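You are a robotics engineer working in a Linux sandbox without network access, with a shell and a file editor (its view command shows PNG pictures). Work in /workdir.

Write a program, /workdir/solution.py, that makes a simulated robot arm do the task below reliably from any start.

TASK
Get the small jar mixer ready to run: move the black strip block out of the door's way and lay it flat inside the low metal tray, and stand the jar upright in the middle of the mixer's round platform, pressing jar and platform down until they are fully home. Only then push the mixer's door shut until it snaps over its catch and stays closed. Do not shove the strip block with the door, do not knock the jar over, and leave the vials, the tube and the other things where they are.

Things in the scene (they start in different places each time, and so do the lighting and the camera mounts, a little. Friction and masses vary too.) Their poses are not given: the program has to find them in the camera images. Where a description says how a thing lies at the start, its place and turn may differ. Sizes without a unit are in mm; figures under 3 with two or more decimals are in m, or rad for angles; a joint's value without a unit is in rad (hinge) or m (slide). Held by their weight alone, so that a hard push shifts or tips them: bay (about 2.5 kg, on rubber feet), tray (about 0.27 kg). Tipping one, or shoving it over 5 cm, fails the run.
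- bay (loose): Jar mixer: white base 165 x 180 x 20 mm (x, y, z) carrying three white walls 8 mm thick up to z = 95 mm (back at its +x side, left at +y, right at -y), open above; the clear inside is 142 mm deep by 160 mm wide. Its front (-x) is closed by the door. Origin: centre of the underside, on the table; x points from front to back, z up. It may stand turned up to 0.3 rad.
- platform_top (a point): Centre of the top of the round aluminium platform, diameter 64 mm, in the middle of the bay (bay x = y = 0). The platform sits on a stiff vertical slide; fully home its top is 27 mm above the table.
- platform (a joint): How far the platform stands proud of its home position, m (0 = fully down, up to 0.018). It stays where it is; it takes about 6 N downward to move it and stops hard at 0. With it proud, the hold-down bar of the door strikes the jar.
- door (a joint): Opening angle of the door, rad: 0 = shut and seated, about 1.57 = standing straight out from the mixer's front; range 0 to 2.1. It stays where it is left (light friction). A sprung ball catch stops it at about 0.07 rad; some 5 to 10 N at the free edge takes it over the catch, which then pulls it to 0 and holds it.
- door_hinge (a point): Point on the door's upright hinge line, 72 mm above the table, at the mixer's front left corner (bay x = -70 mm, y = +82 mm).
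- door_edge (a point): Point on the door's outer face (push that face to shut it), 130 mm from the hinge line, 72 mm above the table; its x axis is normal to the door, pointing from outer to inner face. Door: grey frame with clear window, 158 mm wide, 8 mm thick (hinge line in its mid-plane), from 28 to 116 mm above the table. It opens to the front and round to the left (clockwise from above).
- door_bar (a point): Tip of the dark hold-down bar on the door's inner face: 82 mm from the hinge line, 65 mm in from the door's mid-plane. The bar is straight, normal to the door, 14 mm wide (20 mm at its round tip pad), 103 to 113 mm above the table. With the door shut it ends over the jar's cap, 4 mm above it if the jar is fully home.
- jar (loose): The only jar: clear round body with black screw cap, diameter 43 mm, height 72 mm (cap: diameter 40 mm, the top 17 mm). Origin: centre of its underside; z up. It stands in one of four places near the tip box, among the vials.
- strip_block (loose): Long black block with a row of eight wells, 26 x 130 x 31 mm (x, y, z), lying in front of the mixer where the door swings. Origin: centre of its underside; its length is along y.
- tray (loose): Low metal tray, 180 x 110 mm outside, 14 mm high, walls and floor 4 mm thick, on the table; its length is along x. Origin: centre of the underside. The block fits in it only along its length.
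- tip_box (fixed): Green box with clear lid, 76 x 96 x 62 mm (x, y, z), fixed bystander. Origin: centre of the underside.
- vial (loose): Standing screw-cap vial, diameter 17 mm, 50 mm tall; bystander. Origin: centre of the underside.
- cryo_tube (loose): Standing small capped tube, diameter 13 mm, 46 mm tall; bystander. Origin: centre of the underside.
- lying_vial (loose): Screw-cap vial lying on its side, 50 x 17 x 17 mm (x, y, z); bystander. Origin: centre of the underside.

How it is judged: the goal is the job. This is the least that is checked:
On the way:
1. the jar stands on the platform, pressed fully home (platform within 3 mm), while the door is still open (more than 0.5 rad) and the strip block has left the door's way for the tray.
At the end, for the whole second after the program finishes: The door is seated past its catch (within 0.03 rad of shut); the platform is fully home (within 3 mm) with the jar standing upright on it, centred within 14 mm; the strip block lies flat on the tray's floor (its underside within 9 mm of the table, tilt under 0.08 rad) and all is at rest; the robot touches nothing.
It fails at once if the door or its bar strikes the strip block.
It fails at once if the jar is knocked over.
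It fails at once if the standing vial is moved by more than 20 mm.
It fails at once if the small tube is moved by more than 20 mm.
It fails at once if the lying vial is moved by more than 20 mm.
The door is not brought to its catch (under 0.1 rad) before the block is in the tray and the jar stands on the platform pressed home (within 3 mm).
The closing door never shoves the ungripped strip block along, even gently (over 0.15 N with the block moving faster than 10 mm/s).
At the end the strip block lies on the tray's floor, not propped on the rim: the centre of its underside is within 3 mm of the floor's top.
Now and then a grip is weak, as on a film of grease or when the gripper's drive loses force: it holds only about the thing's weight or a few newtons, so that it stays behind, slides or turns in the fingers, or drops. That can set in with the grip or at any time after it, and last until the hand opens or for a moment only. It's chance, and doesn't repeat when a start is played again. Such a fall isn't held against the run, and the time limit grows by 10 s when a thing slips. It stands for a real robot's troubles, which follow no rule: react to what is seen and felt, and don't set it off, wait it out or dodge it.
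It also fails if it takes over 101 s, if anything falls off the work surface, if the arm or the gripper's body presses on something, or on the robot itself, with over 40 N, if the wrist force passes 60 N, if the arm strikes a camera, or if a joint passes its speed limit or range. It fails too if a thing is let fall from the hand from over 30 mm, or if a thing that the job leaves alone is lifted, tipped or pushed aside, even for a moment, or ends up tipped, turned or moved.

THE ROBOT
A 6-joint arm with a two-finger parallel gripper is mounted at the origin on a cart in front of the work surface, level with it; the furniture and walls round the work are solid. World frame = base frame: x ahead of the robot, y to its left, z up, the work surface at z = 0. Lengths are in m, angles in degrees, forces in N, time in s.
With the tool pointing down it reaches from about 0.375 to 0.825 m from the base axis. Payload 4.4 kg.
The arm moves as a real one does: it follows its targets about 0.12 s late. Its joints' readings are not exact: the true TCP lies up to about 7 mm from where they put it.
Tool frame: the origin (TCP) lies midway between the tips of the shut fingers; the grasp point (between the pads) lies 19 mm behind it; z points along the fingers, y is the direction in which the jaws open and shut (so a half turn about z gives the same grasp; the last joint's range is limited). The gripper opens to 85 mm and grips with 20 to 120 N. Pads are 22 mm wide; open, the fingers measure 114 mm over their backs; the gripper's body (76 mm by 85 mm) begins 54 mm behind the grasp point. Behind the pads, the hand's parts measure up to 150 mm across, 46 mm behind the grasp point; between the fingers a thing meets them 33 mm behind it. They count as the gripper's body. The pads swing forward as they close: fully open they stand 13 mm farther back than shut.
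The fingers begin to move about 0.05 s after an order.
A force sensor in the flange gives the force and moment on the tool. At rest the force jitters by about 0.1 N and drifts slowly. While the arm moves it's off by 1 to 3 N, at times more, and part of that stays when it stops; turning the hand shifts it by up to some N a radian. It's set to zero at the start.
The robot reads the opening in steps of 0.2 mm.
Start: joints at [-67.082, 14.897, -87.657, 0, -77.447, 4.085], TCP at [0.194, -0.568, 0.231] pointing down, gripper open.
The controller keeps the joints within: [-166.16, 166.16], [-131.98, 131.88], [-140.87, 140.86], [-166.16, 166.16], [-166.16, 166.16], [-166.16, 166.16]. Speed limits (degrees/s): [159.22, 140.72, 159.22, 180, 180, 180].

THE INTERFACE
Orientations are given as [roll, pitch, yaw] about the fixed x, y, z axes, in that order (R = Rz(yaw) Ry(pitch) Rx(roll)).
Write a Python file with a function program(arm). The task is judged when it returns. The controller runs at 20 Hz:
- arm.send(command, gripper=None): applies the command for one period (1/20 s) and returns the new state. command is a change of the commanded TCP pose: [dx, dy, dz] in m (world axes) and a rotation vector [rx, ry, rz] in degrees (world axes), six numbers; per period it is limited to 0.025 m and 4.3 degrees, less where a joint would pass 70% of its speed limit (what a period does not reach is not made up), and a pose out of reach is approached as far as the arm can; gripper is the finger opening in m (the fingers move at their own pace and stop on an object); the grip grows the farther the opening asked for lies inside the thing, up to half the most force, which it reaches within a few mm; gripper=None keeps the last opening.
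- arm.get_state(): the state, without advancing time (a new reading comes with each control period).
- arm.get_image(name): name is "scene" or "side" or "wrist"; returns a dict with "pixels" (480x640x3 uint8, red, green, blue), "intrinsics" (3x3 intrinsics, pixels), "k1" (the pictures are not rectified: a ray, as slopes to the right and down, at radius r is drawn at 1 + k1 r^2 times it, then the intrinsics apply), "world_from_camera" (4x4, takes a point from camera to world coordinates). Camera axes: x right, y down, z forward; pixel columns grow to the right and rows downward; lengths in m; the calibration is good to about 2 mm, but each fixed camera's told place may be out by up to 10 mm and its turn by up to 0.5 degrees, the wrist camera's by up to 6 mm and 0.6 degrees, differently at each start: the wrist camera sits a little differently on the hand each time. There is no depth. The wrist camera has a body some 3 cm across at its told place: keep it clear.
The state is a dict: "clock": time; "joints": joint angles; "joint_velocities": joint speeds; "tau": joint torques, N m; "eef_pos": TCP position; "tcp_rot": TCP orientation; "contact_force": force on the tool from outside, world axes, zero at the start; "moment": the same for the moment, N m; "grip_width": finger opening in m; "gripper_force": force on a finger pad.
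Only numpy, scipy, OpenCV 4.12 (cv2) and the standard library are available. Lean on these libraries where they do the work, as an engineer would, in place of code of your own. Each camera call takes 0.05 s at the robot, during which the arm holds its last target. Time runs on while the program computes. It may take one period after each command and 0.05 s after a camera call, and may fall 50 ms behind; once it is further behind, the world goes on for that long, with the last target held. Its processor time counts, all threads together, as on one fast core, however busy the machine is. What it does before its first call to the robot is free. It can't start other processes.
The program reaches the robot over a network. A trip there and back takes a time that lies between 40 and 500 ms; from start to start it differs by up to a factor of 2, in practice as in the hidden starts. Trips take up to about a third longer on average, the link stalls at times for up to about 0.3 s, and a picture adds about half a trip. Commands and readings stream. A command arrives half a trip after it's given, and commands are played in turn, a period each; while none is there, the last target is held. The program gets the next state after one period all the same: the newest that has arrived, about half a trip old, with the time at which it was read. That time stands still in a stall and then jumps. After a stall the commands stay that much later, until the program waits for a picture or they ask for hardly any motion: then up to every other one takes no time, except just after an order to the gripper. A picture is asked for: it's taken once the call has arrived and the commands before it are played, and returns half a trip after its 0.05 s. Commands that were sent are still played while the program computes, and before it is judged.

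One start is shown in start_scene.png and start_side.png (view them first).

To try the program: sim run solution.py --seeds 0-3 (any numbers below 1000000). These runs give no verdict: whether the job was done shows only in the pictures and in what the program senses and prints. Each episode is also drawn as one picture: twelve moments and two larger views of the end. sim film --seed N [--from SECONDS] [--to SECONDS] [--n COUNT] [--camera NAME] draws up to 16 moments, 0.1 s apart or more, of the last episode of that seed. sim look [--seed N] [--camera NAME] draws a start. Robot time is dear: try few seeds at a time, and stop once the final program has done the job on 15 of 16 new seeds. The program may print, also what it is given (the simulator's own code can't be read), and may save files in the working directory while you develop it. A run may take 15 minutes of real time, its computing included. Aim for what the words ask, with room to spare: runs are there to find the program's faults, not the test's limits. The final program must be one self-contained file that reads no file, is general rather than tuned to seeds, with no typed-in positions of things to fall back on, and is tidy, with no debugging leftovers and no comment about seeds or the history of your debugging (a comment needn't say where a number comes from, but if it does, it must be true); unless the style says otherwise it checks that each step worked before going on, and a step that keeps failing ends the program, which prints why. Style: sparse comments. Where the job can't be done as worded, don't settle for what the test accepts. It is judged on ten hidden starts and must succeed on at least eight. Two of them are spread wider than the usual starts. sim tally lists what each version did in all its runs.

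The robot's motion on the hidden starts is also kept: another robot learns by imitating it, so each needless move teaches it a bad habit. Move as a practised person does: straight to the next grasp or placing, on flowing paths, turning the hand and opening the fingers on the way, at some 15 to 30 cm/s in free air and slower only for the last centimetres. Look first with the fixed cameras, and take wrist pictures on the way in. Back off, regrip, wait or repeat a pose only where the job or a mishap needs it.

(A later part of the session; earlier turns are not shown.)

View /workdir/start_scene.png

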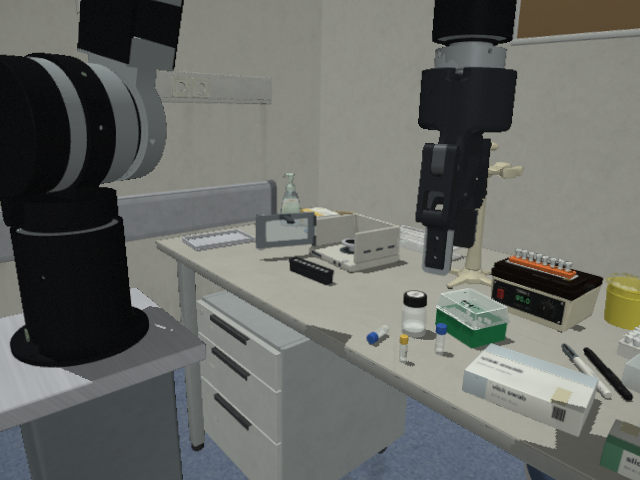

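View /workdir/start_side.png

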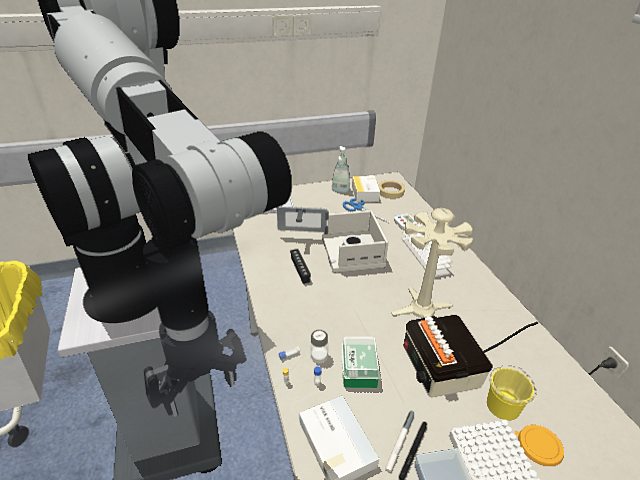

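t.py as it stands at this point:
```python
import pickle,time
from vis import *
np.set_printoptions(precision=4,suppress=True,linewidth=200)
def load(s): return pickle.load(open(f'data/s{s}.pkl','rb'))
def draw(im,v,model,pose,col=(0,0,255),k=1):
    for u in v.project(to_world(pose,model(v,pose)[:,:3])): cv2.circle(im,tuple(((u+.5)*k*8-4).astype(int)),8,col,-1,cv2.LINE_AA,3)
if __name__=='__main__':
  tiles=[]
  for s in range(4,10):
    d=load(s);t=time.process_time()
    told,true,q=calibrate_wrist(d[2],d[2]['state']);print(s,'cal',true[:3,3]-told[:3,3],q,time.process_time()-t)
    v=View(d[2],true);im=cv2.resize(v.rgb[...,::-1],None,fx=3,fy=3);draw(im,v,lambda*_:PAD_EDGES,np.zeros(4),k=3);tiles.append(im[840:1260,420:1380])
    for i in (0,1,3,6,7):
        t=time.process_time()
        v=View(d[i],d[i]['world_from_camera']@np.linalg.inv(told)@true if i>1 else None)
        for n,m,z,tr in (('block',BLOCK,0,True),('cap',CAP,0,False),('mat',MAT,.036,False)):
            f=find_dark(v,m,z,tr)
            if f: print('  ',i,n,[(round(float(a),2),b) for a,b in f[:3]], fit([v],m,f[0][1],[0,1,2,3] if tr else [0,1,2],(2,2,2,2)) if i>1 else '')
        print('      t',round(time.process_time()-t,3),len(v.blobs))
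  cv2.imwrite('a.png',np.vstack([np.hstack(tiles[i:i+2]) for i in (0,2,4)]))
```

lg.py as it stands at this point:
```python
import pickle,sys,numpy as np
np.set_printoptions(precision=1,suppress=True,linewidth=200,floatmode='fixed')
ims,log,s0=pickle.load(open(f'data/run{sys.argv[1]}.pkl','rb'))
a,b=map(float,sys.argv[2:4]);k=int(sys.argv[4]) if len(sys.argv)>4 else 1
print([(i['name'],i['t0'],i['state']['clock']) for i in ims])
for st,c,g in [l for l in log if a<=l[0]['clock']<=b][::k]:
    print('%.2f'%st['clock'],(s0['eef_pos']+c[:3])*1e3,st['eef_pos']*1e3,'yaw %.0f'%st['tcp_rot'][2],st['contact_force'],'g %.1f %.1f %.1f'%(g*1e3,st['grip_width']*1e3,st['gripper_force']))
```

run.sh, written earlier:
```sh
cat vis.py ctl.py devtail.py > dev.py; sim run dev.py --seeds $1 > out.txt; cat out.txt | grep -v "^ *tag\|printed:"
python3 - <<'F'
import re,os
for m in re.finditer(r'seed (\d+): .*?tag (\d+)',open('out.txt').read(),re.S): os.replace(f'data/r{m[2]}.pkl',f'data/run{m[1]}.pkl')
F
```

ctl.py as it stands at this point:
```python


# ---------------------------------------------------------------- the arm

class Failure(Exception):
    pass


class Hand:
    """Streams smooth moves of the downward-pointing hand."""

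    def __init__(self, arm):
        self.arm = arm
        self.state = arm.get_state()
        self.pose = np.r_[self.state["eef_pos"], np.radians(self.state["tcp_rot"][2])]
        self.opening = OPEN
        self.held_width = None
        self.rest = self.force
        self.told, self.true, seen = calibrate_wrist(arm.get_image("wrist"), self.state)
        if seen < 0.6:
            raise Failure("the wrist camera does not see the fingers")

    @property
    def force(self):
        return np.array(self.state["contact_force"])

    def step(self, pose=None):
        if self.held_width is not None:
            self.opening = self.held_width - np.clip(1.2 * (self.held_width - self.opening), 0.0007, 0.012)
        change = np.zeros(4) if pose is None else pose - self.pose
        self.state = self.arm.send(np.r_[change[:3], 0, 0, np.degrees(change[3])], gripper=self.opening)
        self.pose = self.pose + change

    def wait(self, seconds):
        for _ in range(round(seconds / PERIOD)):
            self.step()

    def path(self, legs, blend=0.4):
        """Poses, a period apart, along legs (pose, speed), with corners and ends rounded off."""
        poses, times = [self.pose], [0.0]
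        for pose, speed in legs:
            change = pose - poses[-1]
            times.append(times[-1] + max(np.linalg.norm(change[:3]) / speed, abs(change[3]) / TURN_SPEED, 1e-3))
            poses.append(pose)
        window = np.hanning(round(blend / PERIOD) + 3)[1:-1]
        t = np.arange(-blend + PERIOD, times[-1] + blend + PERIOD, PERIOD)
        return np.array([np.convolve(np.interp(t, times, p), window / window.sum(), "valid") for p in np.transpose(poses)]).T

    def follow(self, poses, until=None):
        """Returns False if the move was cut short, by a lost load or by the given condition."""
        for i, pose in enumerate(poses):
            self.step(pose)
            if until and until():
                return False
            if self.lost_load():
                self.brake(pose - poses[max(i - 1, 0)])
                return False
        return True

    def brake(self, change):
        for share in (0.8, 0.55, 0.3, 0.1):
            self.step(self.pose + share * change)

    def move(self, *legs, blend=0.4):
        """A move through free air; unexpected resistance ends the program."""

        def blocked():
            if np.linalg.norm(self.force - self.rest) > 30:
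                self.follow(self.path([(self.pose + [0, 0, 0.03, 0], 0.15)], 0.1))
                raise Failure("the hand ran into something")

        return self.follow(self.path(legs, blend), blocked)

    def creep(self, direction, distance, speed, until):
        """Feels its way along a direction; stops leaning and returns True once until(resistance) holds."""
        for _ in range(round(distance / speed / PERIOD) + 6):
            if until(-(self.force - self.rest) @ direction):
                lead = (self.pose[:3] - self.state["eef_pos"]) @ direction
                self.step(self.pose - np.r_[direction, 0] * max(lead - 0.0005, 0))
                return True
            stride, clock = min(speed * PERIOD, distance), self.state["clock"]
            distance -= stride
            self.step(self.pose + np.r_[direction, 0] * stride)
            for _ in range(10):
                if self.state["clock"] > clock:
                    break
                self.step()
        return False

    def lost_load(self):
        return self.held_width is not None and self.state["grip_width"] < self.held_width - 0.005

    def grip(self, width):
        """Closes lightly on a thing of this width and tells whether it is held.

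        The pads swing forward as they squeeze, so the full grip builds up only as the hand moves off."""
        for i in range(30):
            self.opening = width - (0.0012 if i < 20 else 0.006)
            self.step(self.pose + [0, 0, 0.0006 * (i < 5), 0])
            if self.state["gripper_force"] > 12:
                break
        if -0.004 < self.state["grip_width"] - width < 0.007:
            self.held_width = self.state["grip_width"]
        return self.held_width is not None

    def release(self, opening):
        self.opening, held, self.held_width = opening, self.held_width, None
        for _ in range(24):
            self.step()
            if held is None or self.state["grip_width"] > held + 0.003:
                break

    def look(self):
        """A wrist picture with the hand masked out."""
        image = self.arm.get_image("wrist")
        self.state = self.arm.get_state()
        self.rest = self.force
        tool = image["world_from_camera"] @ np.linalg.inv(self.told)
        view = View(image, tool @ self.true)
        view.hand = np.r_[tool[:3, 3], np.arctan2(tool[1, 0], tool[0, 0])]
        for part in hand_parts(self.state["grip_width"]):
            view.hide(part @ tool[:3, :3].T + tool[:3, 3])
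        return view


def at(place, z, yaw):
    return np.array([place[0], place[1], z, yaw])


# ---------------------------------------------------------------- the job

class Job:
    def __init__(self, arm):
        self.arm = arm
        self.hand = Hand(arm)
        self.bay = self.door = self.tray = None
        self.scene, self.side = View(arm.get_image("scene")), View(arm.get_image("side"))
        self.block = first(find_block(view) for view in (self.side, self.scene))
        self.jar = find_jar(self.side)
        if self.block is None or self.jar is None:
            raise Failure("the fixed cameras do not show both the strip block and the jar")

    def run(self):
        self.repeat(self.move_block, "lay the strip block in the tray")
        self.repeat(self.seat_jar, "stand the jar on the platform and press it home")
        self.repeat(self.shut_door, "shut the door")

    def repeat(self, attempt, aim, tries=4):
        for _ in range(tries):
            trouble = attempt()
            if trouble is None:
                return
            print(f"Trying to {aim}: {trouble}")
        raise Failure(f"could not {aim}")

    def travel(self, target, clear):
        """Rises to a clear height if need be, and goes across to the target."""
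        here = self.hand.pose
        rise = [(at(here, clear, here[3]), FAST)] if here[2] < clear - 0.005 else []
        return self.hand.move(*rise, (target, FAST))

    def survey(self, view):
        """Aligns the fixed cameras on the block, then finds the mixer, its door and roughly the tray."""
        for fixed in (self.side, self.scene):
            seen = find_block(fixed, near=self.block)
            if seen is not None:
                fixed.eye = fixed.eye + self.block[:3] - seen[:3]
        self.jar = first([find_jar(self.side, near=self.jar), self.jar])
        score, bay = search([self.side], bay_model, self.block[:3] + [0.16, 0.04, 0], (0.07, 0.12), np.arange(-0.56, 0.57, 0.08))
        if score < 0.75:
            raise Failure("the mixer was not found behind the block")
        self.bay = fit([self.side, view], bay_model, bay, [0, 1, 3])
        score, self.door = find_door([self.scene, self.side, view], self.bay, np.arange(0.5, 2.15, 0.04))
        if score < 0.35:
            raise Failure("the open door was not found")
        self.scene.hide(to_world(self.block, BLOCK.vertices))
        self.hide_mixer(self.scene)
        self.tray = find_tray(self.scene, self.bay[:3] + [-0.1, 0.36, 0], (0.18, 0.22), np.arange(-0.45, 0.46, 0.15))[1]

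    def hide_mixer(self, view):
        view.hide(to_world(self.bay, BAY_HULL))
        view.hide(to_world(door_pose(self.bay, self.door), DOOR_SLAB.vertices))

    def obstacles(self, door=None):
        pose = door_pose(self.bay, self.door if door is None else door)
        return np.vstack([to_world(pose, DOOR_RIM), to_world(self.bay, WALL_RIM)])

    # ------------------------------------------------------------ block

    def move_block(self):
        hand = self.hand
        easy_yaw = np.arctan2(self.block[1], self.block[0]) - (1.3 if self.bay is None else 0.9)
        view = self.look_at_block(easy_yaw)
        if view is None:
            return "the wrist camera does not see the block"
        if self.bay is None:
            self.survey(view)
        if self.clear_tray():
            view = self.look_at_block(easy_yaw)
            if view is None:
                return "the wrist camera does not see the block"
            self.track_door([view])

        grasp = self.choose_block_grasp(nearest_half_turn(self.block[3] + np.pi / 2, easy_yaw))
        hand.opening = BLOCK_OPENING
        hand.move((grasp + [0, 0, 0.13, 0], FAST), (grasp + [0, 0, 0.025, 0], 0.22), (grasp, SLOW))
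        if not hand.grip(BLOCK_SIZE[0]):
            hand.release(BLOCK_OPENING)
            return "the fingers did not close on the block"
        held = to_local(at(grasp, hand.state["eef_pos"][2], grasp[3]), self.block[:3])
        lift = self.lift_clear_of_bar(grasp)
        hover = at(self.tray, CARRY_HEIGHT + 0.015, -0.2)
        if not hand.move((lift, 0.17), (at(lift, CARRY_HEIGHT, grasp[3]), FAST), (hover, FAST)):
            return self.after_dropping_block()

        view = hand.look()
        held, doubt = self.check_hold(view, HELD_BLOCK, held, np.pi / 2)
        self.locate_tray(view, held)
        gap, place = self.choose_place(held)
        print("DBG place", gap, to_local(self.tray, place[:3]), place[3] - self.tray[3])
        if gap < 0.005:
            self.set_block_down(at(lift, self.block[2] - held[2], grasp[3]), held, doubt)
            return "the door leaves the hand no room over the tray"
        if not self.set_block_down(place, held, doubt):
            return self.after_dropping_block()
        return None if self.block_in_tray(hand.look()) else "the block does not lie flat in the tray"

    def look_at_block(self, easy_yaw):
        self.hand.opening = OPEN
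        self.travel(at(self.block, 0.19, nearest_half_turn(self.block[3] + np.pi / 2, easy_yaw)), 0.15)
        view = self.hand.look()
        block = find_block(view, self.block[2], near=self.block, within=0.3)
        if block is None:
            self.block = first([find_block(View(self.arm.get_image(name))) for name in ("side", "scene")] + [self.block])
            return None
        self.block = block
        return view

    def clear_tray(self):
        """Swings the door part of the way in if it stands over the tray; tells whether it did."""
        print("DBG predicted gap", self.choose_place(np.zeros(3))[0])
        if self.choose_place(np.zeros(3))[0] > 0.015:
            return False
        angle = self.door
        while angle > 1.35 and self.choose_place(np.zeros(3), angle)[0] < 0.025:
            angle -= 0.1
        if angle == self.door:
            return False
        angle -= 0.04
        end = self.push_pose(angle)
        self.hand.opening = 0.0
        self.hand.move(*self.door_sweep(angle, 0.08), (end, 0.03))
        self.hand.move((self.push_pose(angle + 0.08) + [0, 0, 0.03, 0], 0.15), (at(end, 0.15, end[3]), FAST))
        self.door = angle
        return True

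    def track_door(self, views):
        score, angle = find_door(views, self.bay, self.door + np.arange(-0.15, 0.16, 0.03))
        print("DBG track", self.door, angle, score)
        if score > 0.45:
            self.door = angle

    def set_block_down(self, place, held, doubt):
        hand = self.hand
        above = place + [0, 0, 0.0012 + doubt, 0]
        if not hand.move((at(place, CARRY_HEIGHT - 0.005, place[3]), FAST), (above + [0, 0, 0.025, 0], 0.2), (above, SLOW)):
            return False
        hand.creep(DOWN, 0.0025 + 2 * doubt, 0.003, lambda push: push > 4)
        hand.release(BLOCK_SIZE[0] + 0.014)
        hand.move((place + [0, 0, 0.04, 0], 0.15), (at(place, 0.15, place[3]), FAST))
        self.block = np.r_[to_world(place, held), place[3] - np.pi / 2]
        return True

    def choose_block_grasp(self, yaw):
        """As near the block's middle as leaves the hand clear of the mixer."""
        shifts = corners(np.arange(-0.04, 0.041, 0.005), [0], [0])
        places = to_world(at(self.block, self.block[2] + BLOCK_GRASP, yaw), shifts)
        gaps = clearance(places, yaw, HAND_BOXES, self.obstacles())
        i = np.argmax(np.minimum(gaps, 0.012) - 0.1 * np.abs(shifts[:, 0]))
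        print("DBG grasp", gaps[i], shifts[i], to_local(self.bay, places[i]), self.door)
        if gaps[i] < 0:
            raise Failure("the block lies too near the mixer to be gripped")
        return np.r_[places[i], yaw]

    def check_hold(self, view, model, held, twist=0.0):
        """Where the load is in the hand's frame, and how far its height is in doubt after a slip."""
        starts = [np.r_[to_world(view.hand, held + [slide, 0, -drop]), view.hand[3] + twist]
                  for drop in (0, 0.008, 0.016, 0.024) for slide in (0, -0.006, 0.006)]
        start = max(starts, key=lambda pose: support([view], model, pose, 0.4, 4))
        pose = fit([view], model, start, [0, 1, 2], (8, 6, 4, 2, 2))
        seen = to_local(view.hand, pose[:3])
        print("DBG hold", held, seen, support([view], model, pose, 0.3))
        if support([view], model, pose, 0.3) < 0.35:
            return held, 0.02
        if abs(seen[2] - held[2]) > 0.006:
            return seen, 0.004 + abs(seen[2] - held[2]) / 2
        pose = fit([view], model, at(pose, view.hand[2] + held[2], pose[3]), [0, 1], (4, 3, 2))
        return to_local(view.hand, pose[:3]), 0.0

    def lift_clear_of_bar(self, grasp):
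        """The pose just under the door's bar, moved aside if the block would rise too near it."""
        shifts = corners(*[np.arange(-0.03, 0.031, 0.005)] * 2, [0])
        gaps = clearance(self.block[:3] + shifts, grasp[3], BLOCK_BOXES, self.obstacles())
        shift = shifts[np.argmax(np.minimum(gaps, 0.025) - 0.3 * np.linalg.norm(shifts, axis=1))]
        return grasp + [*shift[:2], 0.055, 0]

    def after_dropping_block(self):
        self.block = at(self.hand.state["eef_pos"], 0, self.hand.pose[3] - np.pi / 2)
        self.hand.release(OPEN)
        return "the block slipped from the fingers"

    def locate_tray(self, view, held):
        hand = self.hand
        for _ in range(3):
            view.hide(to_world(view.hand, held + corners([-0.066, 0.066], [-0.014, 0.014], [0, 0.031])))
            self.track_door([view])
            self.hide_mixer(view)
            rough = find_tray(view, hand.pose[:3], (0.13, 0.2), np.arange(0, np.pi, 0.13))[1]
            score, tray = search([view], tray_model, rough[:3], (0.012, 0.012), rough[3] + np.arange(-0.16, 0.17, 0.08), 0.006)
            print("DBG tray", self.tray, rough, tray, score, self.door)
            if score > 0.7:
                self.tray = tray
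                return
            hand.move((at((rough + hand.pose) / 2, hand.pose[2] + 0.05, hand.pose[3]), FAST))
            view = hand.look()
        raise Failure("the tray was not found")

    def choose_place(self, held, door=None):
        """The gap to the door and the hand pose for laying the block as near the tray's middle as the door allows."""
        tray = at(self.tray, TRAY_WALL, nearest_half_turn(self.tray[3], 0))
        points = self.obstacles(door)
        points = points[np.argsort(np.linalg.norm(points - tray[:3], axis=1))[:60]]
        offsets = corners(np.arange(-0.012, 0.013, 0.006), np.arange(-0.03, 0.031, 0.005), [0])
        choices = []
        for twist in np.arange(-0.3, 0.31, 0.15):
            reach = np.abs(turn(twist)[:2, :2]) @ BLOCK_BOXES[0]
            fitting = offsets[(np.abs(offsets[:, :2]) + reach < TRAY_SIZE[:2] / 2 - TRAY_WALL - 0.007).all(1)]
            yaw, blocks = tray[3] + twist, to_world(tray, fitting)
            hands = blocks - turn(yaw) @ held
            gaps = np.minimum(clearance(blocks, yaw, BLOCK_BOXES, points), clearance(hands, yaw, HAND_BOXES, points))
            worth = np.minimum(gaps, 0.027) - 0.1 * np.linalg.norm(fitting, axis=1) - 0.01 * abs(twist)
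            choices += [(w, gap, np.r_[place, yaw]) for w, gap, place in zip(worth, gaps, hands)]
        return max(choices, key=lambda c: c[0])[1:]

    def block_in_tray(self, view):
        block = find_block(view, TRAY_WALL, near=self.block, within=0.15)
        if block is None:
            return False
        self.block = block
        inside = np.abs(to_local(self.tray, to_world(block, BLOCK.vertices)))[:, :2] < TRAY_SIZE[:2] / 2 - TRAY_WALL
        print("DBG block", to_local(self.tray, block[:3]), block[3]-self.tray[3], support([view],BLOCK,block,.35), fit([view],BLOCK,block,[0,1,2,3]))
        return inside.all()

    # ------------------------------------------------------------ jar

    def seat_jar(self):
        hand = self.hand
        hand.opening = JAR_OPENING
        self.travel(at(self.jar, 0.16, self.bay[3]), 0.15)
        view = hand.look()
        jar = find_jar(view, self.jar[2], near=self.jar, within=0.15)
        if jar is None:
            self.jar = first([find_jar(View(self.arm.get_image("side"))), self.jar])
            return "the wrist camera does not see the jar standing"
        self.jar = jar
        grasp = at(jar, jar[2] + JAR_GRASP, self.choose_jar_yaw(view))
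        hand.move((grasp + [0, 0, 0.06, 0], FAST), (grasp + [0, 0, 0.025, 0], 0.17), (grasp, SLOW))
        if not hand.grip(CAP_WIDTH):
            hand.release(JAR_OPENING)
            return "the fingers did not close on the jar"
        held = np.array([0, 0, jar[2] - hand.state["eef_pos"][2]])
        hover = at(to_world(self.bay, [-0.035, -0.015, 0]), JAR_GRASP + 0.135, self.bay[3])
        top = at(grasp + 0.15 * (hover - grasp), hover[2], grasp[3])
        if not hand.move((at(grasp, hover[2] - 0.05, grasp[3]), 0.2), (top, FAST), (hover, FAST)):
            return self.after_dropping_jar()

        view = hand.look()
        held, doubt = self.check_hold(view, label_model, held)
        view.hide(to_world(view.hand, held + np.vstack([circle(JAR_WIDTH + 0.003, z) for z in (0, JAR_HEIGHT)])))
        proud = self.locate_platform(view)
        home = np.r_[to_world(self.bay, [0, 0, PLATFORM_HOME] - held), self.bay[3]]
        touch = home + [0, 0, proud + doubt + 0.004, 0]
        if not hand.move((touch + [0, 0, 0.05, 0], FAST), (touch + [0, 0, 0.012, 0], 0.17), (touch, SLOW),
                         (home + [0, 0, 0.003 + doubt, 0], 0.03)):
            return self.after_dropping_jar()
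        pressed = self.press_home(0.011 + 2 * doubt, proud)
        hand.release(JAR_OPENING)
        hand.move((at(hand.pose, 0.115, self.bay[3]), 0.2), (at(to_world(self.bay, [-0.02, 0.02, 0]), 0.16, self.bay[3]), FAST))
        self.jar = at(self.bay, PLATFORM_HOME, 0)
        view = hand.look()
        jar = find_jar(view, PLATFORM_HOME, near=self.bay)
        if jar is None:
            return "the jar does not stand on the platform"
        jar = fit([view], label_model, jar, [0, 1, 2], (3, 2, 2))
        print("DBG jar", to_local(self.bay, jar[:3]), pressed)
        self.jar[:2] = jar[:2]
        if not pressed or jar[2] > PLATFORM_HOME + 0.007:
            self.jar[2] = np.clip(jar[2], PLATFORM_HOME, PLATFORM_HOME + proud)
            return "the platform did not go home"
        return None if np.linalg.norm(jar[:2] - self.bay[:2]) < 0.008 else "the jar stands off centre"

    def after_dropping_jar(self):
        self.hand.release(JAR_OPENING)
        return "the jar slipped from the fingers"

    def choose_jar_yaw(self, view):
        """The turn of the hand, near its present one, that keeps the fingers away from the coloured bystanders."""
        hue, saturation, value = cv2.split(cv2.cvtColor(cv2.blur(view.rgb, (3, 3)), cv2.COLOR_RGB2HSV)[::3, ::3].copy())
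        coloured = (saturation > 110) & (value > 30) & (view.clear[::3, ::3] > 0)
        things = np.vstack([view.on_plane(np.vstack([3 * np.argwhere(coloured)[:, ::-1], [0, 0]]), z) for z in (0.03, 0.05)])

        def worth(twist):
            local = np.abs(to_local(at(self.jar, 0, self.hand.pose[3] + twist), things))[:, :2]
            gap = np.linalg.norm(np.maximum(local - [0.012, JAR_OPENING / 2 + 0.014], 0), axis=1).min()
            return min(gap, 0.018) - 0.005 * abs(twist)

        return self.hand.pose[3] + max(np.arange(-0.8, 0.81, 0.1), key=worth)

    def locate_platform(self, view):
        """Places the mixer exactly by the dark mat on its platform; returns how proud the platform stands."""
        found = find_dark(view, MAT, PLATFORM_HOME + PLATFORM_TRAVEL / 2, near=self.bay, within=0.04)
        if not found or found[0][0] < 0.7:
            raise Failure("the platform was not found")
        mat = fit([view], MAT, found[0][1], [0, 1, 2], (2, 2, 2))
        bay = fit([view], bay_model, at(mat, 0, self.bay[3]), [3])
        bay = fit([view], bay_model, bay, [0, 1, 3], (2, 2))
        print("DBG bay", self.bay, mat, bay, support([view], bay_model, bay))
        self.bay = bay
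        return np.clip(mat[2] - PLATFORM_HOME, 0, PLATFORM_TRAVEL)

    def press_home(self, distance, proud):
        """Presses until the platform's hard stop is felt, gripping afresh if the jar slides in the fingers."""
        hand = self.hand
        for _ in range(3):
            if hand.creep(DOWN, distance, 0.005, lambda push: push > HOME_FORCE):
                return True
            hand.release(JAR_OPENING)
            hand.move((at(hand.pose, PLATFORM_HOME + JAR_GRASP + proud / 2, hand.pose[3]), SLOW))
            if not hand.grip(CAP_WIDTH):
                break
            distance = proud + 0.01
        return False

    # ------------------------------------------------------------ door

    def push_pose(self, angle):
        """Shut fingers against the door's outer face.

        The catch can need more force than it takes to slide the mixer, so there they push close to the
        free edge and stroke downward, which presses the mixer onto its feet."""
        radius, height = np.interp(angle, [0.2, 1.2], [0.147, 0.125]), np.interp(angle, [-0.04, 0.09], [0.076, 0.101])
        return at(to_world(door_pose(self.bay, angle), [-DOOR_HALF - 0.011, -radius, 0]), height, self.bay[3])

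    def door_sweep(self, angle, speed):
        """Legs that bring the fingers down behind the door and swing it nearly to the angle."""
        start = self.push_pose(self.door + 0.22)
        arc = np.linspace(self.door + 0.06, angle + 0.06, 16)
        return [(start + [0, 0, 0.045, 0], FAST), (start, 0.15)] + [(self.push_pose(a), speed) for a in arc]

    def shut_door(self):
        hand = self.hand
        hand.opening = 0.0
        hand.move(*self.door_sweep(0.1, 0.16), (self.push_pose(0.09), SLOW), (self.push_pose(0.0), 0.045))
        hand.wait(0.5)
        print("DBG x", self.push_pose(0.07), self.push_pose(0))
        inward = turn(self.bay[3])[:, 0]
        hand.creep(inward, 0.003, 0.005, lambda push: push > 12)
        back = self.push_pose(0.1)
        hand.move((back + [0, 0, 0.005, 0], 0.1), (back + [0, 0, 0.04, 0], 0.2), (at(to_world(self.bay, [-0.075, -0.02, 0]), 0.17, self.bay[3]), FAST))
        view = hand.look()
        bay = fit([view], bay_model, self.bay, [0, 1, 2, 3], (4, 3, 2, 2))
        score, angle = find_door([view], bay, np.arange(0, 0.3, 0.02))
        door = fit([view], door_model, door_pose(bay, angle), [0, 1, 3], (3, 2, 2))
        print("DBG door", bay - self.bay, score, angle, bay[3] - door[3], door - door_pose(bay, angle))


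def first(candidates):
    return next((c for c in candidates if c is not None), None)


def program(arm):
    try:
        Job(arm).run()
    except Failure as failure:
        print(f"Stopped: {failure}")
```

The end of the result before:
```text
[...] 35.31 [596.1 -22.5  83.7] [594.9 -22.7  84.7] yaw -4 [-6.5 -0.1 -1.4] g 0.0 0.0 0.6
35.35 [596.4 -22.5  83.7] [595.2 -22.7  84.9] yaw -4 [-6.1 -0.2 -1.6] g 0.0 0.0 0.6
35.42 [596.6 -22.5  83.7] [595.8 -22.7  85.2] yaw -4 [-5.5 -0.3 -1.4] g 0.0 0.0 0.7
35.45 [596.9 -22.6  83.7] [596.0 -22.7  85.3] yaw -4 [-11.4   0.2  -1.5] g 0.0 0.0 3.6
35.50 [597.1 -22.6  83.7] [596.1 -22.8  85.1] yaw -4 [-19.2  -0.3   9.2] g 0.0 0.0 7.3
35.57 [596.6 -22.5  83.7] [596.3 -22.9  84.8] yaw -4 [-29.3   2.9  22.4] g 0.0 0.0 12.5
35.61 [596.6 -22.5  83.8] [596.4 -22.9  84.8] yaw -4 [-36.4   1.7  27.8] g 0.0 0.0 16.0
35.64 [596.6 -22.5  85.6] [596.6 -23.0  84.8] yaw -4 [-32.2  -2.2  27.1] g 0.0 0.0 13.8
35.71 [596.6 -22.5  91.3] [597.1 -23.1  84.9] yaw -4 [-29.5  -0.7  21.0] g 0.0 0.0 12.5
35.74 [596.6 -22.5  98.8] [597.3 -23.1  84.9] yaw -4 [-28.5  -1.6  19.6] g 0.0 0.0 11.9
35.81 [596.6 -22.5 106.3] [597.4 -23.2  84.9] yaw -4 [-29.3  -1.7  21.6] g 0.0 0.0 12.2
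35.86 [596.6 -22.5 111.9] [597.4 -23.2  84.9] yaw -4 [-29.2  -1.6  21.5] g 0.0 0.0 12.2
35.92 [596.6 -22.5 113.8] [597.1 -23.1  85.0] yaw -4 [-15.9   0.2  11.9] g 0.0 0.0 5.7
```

```bash
cd /workdir; cat > t5.py <<'E'
from t import *
o=[]
for s,k in ((5,7),(6,8)):
    ims,log,s0=pickle.load(open(f'data/run{s}.pkl','rb'))
    told,true,q=calibrate_wrist(ims[0],s0);im=ims[k]
    T=im['world_from_camera']@np.linalg.inv(told);v=View(im,T@true)
    for p in hand_parts(im['state']['grip_width']): v.hide(p@T[:3,:3].T+T[:3,3])
    h=np.r_[T[:3,3],np.arctan2(T[1,0],T[0,0])];print(h,T[:3,2])
    for z in (-.043,-.051):
        p=np.r_[to_world(h,[0,0,z]),0]
        for i in range(4):
            p=fit([v],label_model,p,[0,1,2],(8,6,4,2,2));print(to_local(h,p[:3]))
    a=cv2.resize((v.rgb[...,::-1]*(0.7+0.3*v.clear[...,None])).astype('u1'),None,fx=4,fy=4);draw(a,v,label_model,p,k=4);draw(a,v,CAP,p,(0,255,0),k=4);o.append(a[900:1700,800:1600])
cv2.imwrite('a.png',np.hstack(o))
E
python3 t5.py; python3 lg.py 6 27.5 30 2
```

View /workdir/a.png

```text
[ 0.626  -0.0251  0.1722 -0.1329] [ 0.0028  0.0002 -1.    ]
[-0.0011 -0.0003 -0.0435]
[-0.0011 -0.0003 -0.0435]
[-0.0011 -0.0003 -0.0435]
[-0.0011 -0.0003 -0.0435]
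[-0.0011 -0.0003 -0.0435]
[-0.0011 -0.0003 -0.0435]
[-0.0011 -0.0003 -0.0435]
[-0.0011 -0.0003 -0.0435]
[ 0.6479  0.0193  0.1769 -0.0751] [ 0.0005  0.0001 -1.    ]
[-0.0006 -0.     -0.0497]
[-0.0006 -0.     -0.0497]
[-0.0006 -0.     -0.0497]
[-0.0006 -0.     -0.0497]
[-0.0006 -0.     -0.0497]
[-0.0006 -0.     -0.0497]
[-0.0006 -0.     -0.0497]
[-0.0006 -0.     -0.0497]
[('wrist', 0.0, 0.1667), ('scene', 0.1667, 0.4083), ('side', 0.4083, 0.6083), ('wrist', 3.3667, 3.8), ('wrist', 9.6333, 9.9167), ('wrist', 14.1667, 14.4917), ('wrist', 18.5417, 18.825), ('wrist', 21.0, 21.4417), ('wrist', 25.125, 25.4083), ('wrist', 30.7083, 31.0083)]
27.56 [684.5  36.6  83.2] [684.7  36.5  85.7] yaw -4 [-4.2 -0.5  2.2] g 27.5 38.4 60.8
27.66 [684.5  36.6  82.7] [684.8  36.5  85.4] yaw -4 [-3.9 -1.5  2.3] g 27.5 38.4 60.8
27.74 [684.5  36.6  82.2] [684.8  36.5  84.6] yaw -4 [-5.3 -1.0  1.9] g 27.5 38.4 60.8
27.85 [684.5  36.6  81.7] [684.7  36.5  83.6] yaw -4 [-5.0 -0.8  1.7] g 27.5 38.4 60.8
27.95 [684.5  36.6  81.2] [684.8  36.5  83.0] yaw -4 [-4.6 -1.4  2.0] g 27.5 38.4 60.8
28.04 [684.5  36.6  80.7] [684.8  36.5  82.6] yaw -4 [-4.4 -1.4  2.0] g 27.5 38.4 60.8
28.16 [684.5  36.6  80.2] [684.3  36.4  81.8] yaw -4 [-4.2 -1.0  2.6] g 27.5 38.4 60.8
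28.25 [684.5  36.6  79.7] [684.3  36.4  81.3] yaw -4 [-4.2 -0.7  2.2] g 27.5 38.4 60.8
28.33 [684.5  36.6  79.2] [684.3  36.4  81.0] yaw -4 [-3.8 -0.7  2.3] g 27.5 38.4 60.8
28.45 [684.5  36.6  78.7] [684.5  36.4  80.5] yaw -4 [-4.5 -0.9  1.8] g 27.5 38.4 60.8
28.53 [684.5  36.6  78.2] [684.6  36.4  80.1] yaw -4 [-4.7 -1.3  1.8] g 27.5 38.4 60.8
28.66 [684.5  36.6  77.7] [684.7  36.5  79.6] yaw -4 [-5.0 -1.2  1.4] g 27.5 38.4 60.9
28.76 [684.5  36.6  77.2] [684.9  36.5  79.2] yaw -4 [-5.0 -1.3  1.4] g 27.5 38.4 60.9
28.84 [684.5  36.6  76.7] [684.8  36.5  78.7] yaw -4 [-4.3 -0.6  2.0] g 27.5 38.4 60.8
28.94 [684.5  36.6  76.2] [684.3  36.4  77.8] yaw -4 [-4.8 -0.3  1.4] g 27.5 38.4 60.8
29.05 [684.5  36.6  75.7] [684.3  36.4  77.3] yaw -4 [-4.5 -1.2  1.6] g 27.5 38.4 60.8
29.15 [684.5  36.6  75.2] [684.4  36.4  76.9] yaw -4 [-4.8 -1.9  1.5] g 27.5 38.4 60.8
29.25 [684.5  36.6  74.7] [684.5  36.4  76.5] yaw -4 [-4.9 -2.2  1.9] g 27.5 38.4 60.8
29.36 [684.5  36.6  74.2] [684.6  36.5  76.1] yaw -4 [-5.0 -0.9  1.9] g 27.5 38.4 60.9
29.45 [684.5  36.6  73.7] [684.8  36.5  75.8] yaw -4 [-5.2 -1.1  2.3] g 27.5 38.4 60.9
29.52 [684.5  36.6  73.2] [684.9  36.5  75.5] yaw -4 [-5.2 -1.1  4.8] g 27.5 38.4 61.0
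29.65 [684.5  36.6  74.8] [685.2  36.5  75.3] yaw -4 [-5.5 -1.8 13.4] g 27.5 38.4 62.0
29.75 [684.5  36.6  74.8] [685.4  36.5  75.3] yaw -4 [-5.7 -2.6 16.1] g 64.0 38.4 62.2
29.86 [684.5  36.6  74.8] [685.4  36.6  75.1] yaw -4 [-5.5 -1.0  3.1] g 64.0 39.9 13.1
29.94 [684.5  36.6  75.0] [685.0  36.5  74.8] yaw -4 [-5.1 -0.4  0.8] g 64.0 51.6 0.0
```

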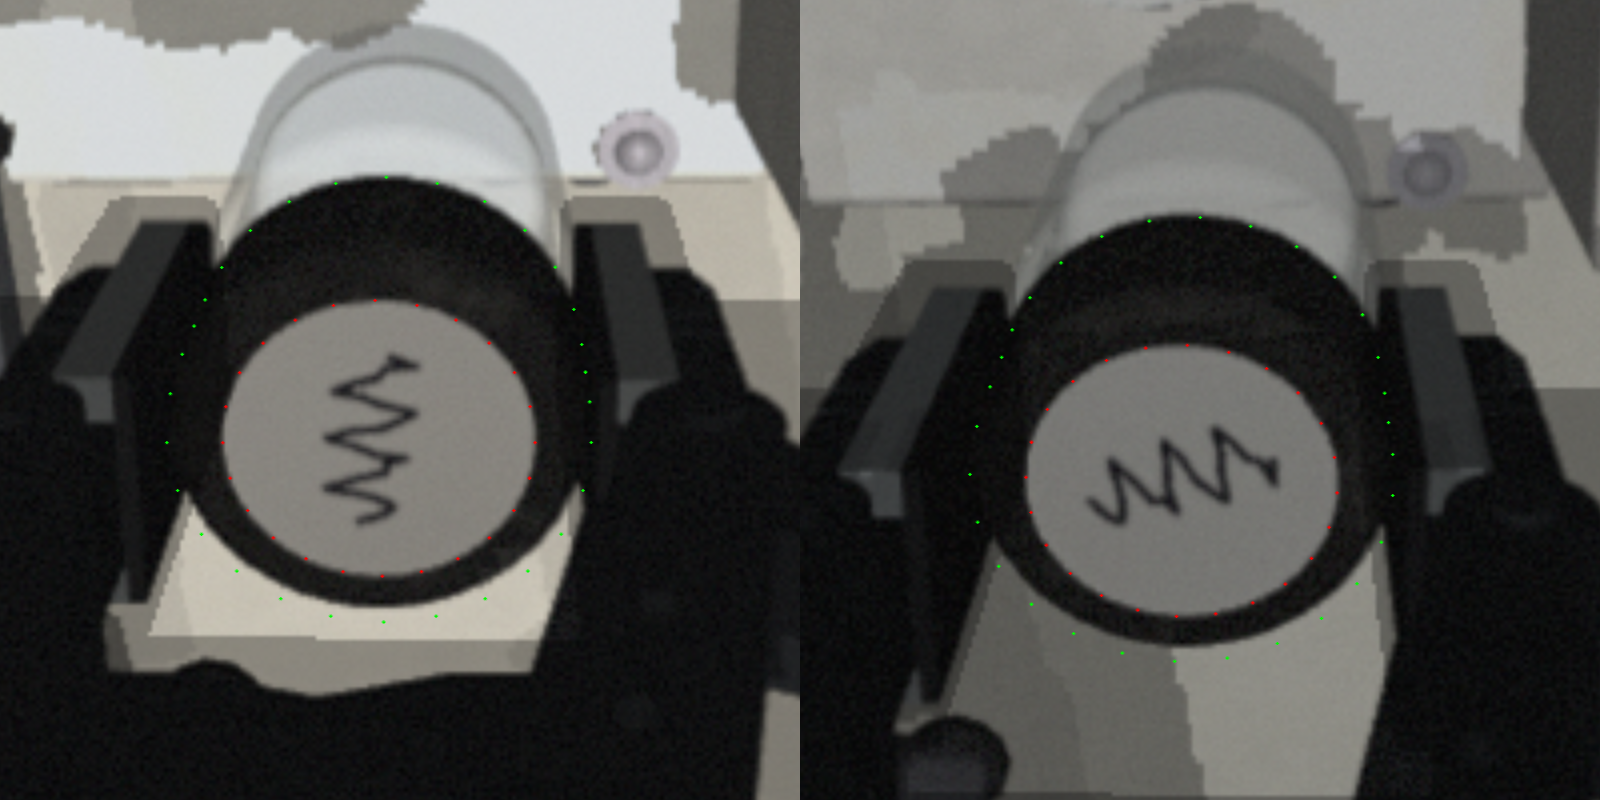

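```bash
cd /workdir; python3 - <<'E'
s=open('ctl.py').read()
s=s.replace("> 0.006:\n            return seen, 0.004 + abs(seen[2] - held[2]) / 2","> 0.003:\n            return seen, 0.002 + abs(seen[2] - held[2]) / 5")
s=s.replace("[-DOOR_HALF - 0.011, -radius, 0]","[-DOOR_HALF - 0.0096, -radius, 0]")
a=s.index("    def door_sweep");b=s.index("def first")
s=s[:a]+'''    def door_sweep(self, angle, speed):
        """Legs that bring the fingers down behind the door and swing it to the angle."""
        start = self.push_pose(self.door + 0.22)
        arc = np.linspace(max(self.door + 0.06, angle), angle, 16)
        return [(start + [0, 0, 0.045, 0], FAST), (start, 0.15)] + [(self.push_pose(a), speed) for a in arc]

    def shut_door(self):
        hand = self.hand
        hand.opening = 0.0
        inward, seated = turn(self.bay[3])[:, 0], self.push_pose(-self.extra_push)
        hand.move(*self.door_sweep(0.16, 0.16), (self.push_pose(0.09), SLOW), (seated, 0.045))
        for _ in range(24):
            short = (seated[:3] - hand.state["eef_pos"]) @ inward
            if short < 0.0008 or (short < 0.004 and (hand.rest - hand.force) @ inward > 14):
                break
            hand.step()
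        back = at(self.push_pose(0.09), seated[2], seated[3])
        hand.move((back, 0.08), (at(back, 0.135, back[3]), 0.2), (at(to_world(self.bay, [-0.07, -0.02, 0]), 0.17, back[3]), FAST))

        view = hand.look()
        yaws = self.bay[3] + np.arange(-0.04, 0.09, 0.04)
        bay = search([view], bay_model, self.bay[:3], (0.008, 0.008), yaws, 0.004)[1]
        bay = fit([view], bay_model, bay, [0, 1, 2, 3], (2, 2))
        score, angle = find_door([view], bay, np.arange(0, 0.4, 0.02))
        door = fit([view], door_model, door_pose(bay, angle), [0, 1, 3], (3, 2, 2))
        print("DBG door", bay - self.bay, score, angle, bay[3] - door[3], door - door_pose(bay, angle), support([view], door_model, door, .3))
        self.bay, self.door = at(bay, 0, bay[3]), bay[3] - door[3]
        if support([view], door_model, door, 0.3) < 0.5:
            self.door = find_door([View(self.arm.get_image("side"))], self.bay, np.arange(0, 2.15, 0.04))[1]
            return "the door is not seen at the mixer's front"
        if self.door > 0.018:
            self.extra_push += 0.012
            return f"it still stands {self.door:.3f} rad open"
        return None


'''+s[b:]
s=s.replace("self.hand.move(*self.door_sweep(angle, 0.08), (end, 0.03))","self.hand.move(*self.door_sweep(angle + 0.06, 0.08), (end, 0.03))")
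s=s.replace("        self.bay = self.door = self.tray = None\n","        self.bay = self.door = self.tray = None\n        self.extra_push = 0.0\n")
open('ctl.py','w').write(s)
E
bash run.sh 6-9
```

```text
seed 6: ran (36.5 s, 0.56 s of it while the program computed)
  peaks (forces smoothed over 0.04 s; joint_speed as a share of its limit): {'wrist_N': 23.32, 'joint_speed': 0.35}
    DBG predicted gap 0.008569414532001413
    DBG track 1.6415235131683974 1.597036230990454 0.7974538300982131
    DBG grasp 0.029938603758813225 [-0.  0.  0.] [-0.1667 -0.0756  0.009 ] 1.597036230990454
    DBG hold [ 0.      0.     -0.0108] [ 0.0001 -0.     -0.0118] 0.8924256946826187
    DBG track 1.597036230990454 1.6177798333745357 0.6585144326272454
    DBG tray [0.455  0.2258 0.     0.3   ] [0.465  0.2258 0.     0.26  ] [0.4678 0.2264 0.     0.2466] 0.9116246965400804 1.6177798333745357
    DBG place 0.02824228305482723 [0.0119 0.0151 0.0148] 5.551115123125783e-17
    DBG block [0.0123 0.0158 0.004 ] -1.564963794927283 1.0 [ 0.4761  0.2447  0.0052 -1.3194]
    DBG hold [ 0.      0.     -0.0431] [-0.001  -0.0001 -0.0446] 1.0
    DBG bay [ 0.685   0.0358  0.     -0.0736] [0.684  0.0364 0.0383 0.    ] [ 0.6839  0.0366  0.     -0.0679] 0.7780619164565719
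    DBG jar [-0.0006  0.0008  0.028 ] True
    DBG door [ 0.0005 -0.0004 -0.0028 -0.0009] 0.7262895704227348 0.0021213680751283465 -0.0044049744503058125 [-0.0009 -0.0003  0.      0.0065] 0.6868366910232153
seed 7: ran (31.66 s, 0.56 s of it while the program computed)
  peaks (forces smoothed over 0.04 s; joint_speed as a share of its limit): {'wrist_N': 24.91, 'joint_speed': 0.3}
    DBG predicted gap 0.061156717714458776
    DBG grasp 0.04248133797543197 [-0.  0.  0.] [-0.1767 -0.061   0.009 ] 1.602178454289192
    DBG hold [ 0.      0.     -0.0107] [ 0.0011  0.0002 -0.0126] 0.9783498270171029
    DBG track 1.602178454289192 1.6081972801492885 0.7071668680236188
    DBG tray [0.529 0.352 0.    0.15 ] [0.534 0.342 0.    3.12 ] [0.5344 0.3431 0.     3.1138] 0.948809858864706 1.6081972801492885
    DBG place 0.052969123478135795 [ 0.0012 -0.0001  0.0147] -3.141592653589793
    DBG block [-0.0002  0.0001  0.004 ] -4.70888140271653 0.9990147099274547 [ 0.535   0.3429  0.0061 -1.5959]
    DBG hold [ 0.      0.     -0.0429] [-0.0001 -0.0001 -0.0437] 1.0
    DBG bay [ 0.684   0.102   0.     -0.1614] [0.6835 0.1004 0.0411 0.    ] [ 0.6833  0.1007  0.     -0.1546] 0.774186710740819
    DBG jar [-0.0005  0.0006  0.0285] True
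    DBG door [ 0.0005 -0.0001 -0.0029  0.0025] 0.8282255013812106 0.0018874555887562205 0.000868537755566251 [-0.0001  0.0002  0.      0.001 ] 0.827423293636274
seed 8: ran (32.14 s, 0.48 s of it while the program computed)
  peaks (forces smoothed over 0.04 s; joint_speed as a share of its limit): {'wrist_N': 27.4, 'joint_speed': 0.24}
    DBG predicted gap 0.08060618746975032
    DBG grasp 0.03567825191660945 [-0.  0.  0.] [-0.1699 -0.0647  0.009 ] 1.9458290224380255
    DBG hold [ 0.     -0.     -0.0108] [ 0.0014 -0.0003 -0.0118] 0.9738558110027088
    DBG track 1.9458290224380255 1.9188690063837819 0.46589932105398324
    DBG tray [ 0.4924  0.3551  0.     -0.    ] [0.4974 0.3401 0.     2.99  ] [0.4985 0.3408 0.     2.9973] 0.9315822347253561 1.9188690063837819
    DBG place 0.07259660699449993 [ 0.0015 -0.0005  0.0148] -3.141592653589793
    DBG block [-0.0007  0.0003  0.004 ] -4.713291843655698 1.0 [ 0.4994  0.3402  0.0064 -1.7169]
    DBG hold [ 0.      0.     -0.0431] [-0.0015 -0.0001 -0.0453] 1.0
    DBG bay [0.6374 0.1151 0.     0.1723] [0.6365 0.1234 0.0357 0.    ] [0.6365 0.1234 0.     0.1727] 0.7919664366768013
    DBG jar [-0.0007  0.      0.0288] True
    DBG door [ 0.0006 -0.0003 -0.0027  0.0035] 0.861137572197963 0.0050733817528610115 0.001670690457040408 [-0.0004  0.0002  0.      0.0034] 0.8640736004623473
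seed 9: ran (33.66 s, 0.57 s of it while the program computed)
  peaks (forces smoothed over 0.04 s; joint_speed as a share of its limit): {'wrist_N': 29.38, 'joint_speed': 0.33}
    DBG predicted gap 0.27766224672690665
    DBG grasp 0.02908780466675088 [-0.  0.  0.] [-0.1637 -0.0584  0.009 ] 1.7690733753690477
    DBG hold [ 0.     -0.     -0.0108] [-0.0027  0.     -0.0117] 0.9144642416525771
    DBG track 1.7690733753690477 1.6190733753690478 0.0
    DBG tray [0.5874 0.3762 0.     0.3   ] [0.5824 0.3612 0.     0.13  ] [0.5818 0.3605 0.     0.155 ] 0.8965146569817355 1.7690733753690477
    DBG place 0.2649181955140261 [0.0027 0.0001 0.0148] -2.7755575615628914e-17
    DBG block [ 0.0022 -0.0001  0.004 ] -1.5626391819061602 0.9961099284035818 [ 0.5841  0.3608  0.0048 -1.4077]
    DBG hold [ 0.      0.     -0.0432] [-0.0017  0.     -0.0439] 1.0
    DBG bay [ 0.6874 -0.0488  0.      0.1662] [ 0.6889 -0.0469  0.0418  0.    ] [ 0.6882 -0.0464  0.      0.1697] 0.7979478180322839
    DBG jar [0.0009 0.0027 0.0284] True
    DBG door [ 0.0008 -0.0002 -0.0023  0.0025] 0.6749273862581325 -0.00018411022137071464 -0.006805304703272869 [-0.001  -0.0006  0.      0.0066] 0.662197592471746
seed 6 drawn, picture: /workdir/pics/film_20_6.png
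seed 7 drawn, picture: /workdir/pics/film_20_7.png
seed 8 drawn, picture: /workdir/pics/film_20_8.png
seed 9 drawn, picture: /workdir/pics/film_20_9.png
4 run
```

View /workdir/pics/film_20_6.png

```bash
cd /workdir; cat > pl.py <<'E'
import pickle,sys,numpy as np,cv2
rows=[]
for s in sys.argv[1:]:
    ims,log,s0=pickle.load(open(f'data/run{s}.pkl','rb'))
    t=np.array([l[0]['clock'] for l in log]);P=np.array([l[0]['eef_pos'] for l in log]);F=np.array([l[0]['contact_force'] for l in log])
    _,i=np.unique(t,return_index=True);t,P,F=t[i],P[i],F[i];g=np.array([l[0]['grip_width'] for l in log])[i]
    v=np.linalg.norm(np.gradient(P,t,axis=0),axis=1);im=np.full((260,1800,3),255,'u1')
    for x in range(0,45):cv2.line(im,(x*40,0),(x*40,260),(200,200,200) if x%5==0 else (240,240,240))
    for y,c in((v*600,(255,0,0)),(P[:,2]*1000,(0,150,0)),(np.linalg.norm(F,axis=1)*4,(0,0,255)),(g*1000,(0,0,0))):
        cv2.polylines(im,[np.c_[t*40,250-y].astype(np.int32)],False,c,1,cv2.LINE_AA)
    cv2.putText(im,s,(5,20),0,.6,0);rows.append(im)
cv2.imwrite('a.png',np.vstack(rows))
E
python3 pl.py 6 7 8 9
```

View /workdir/a.png

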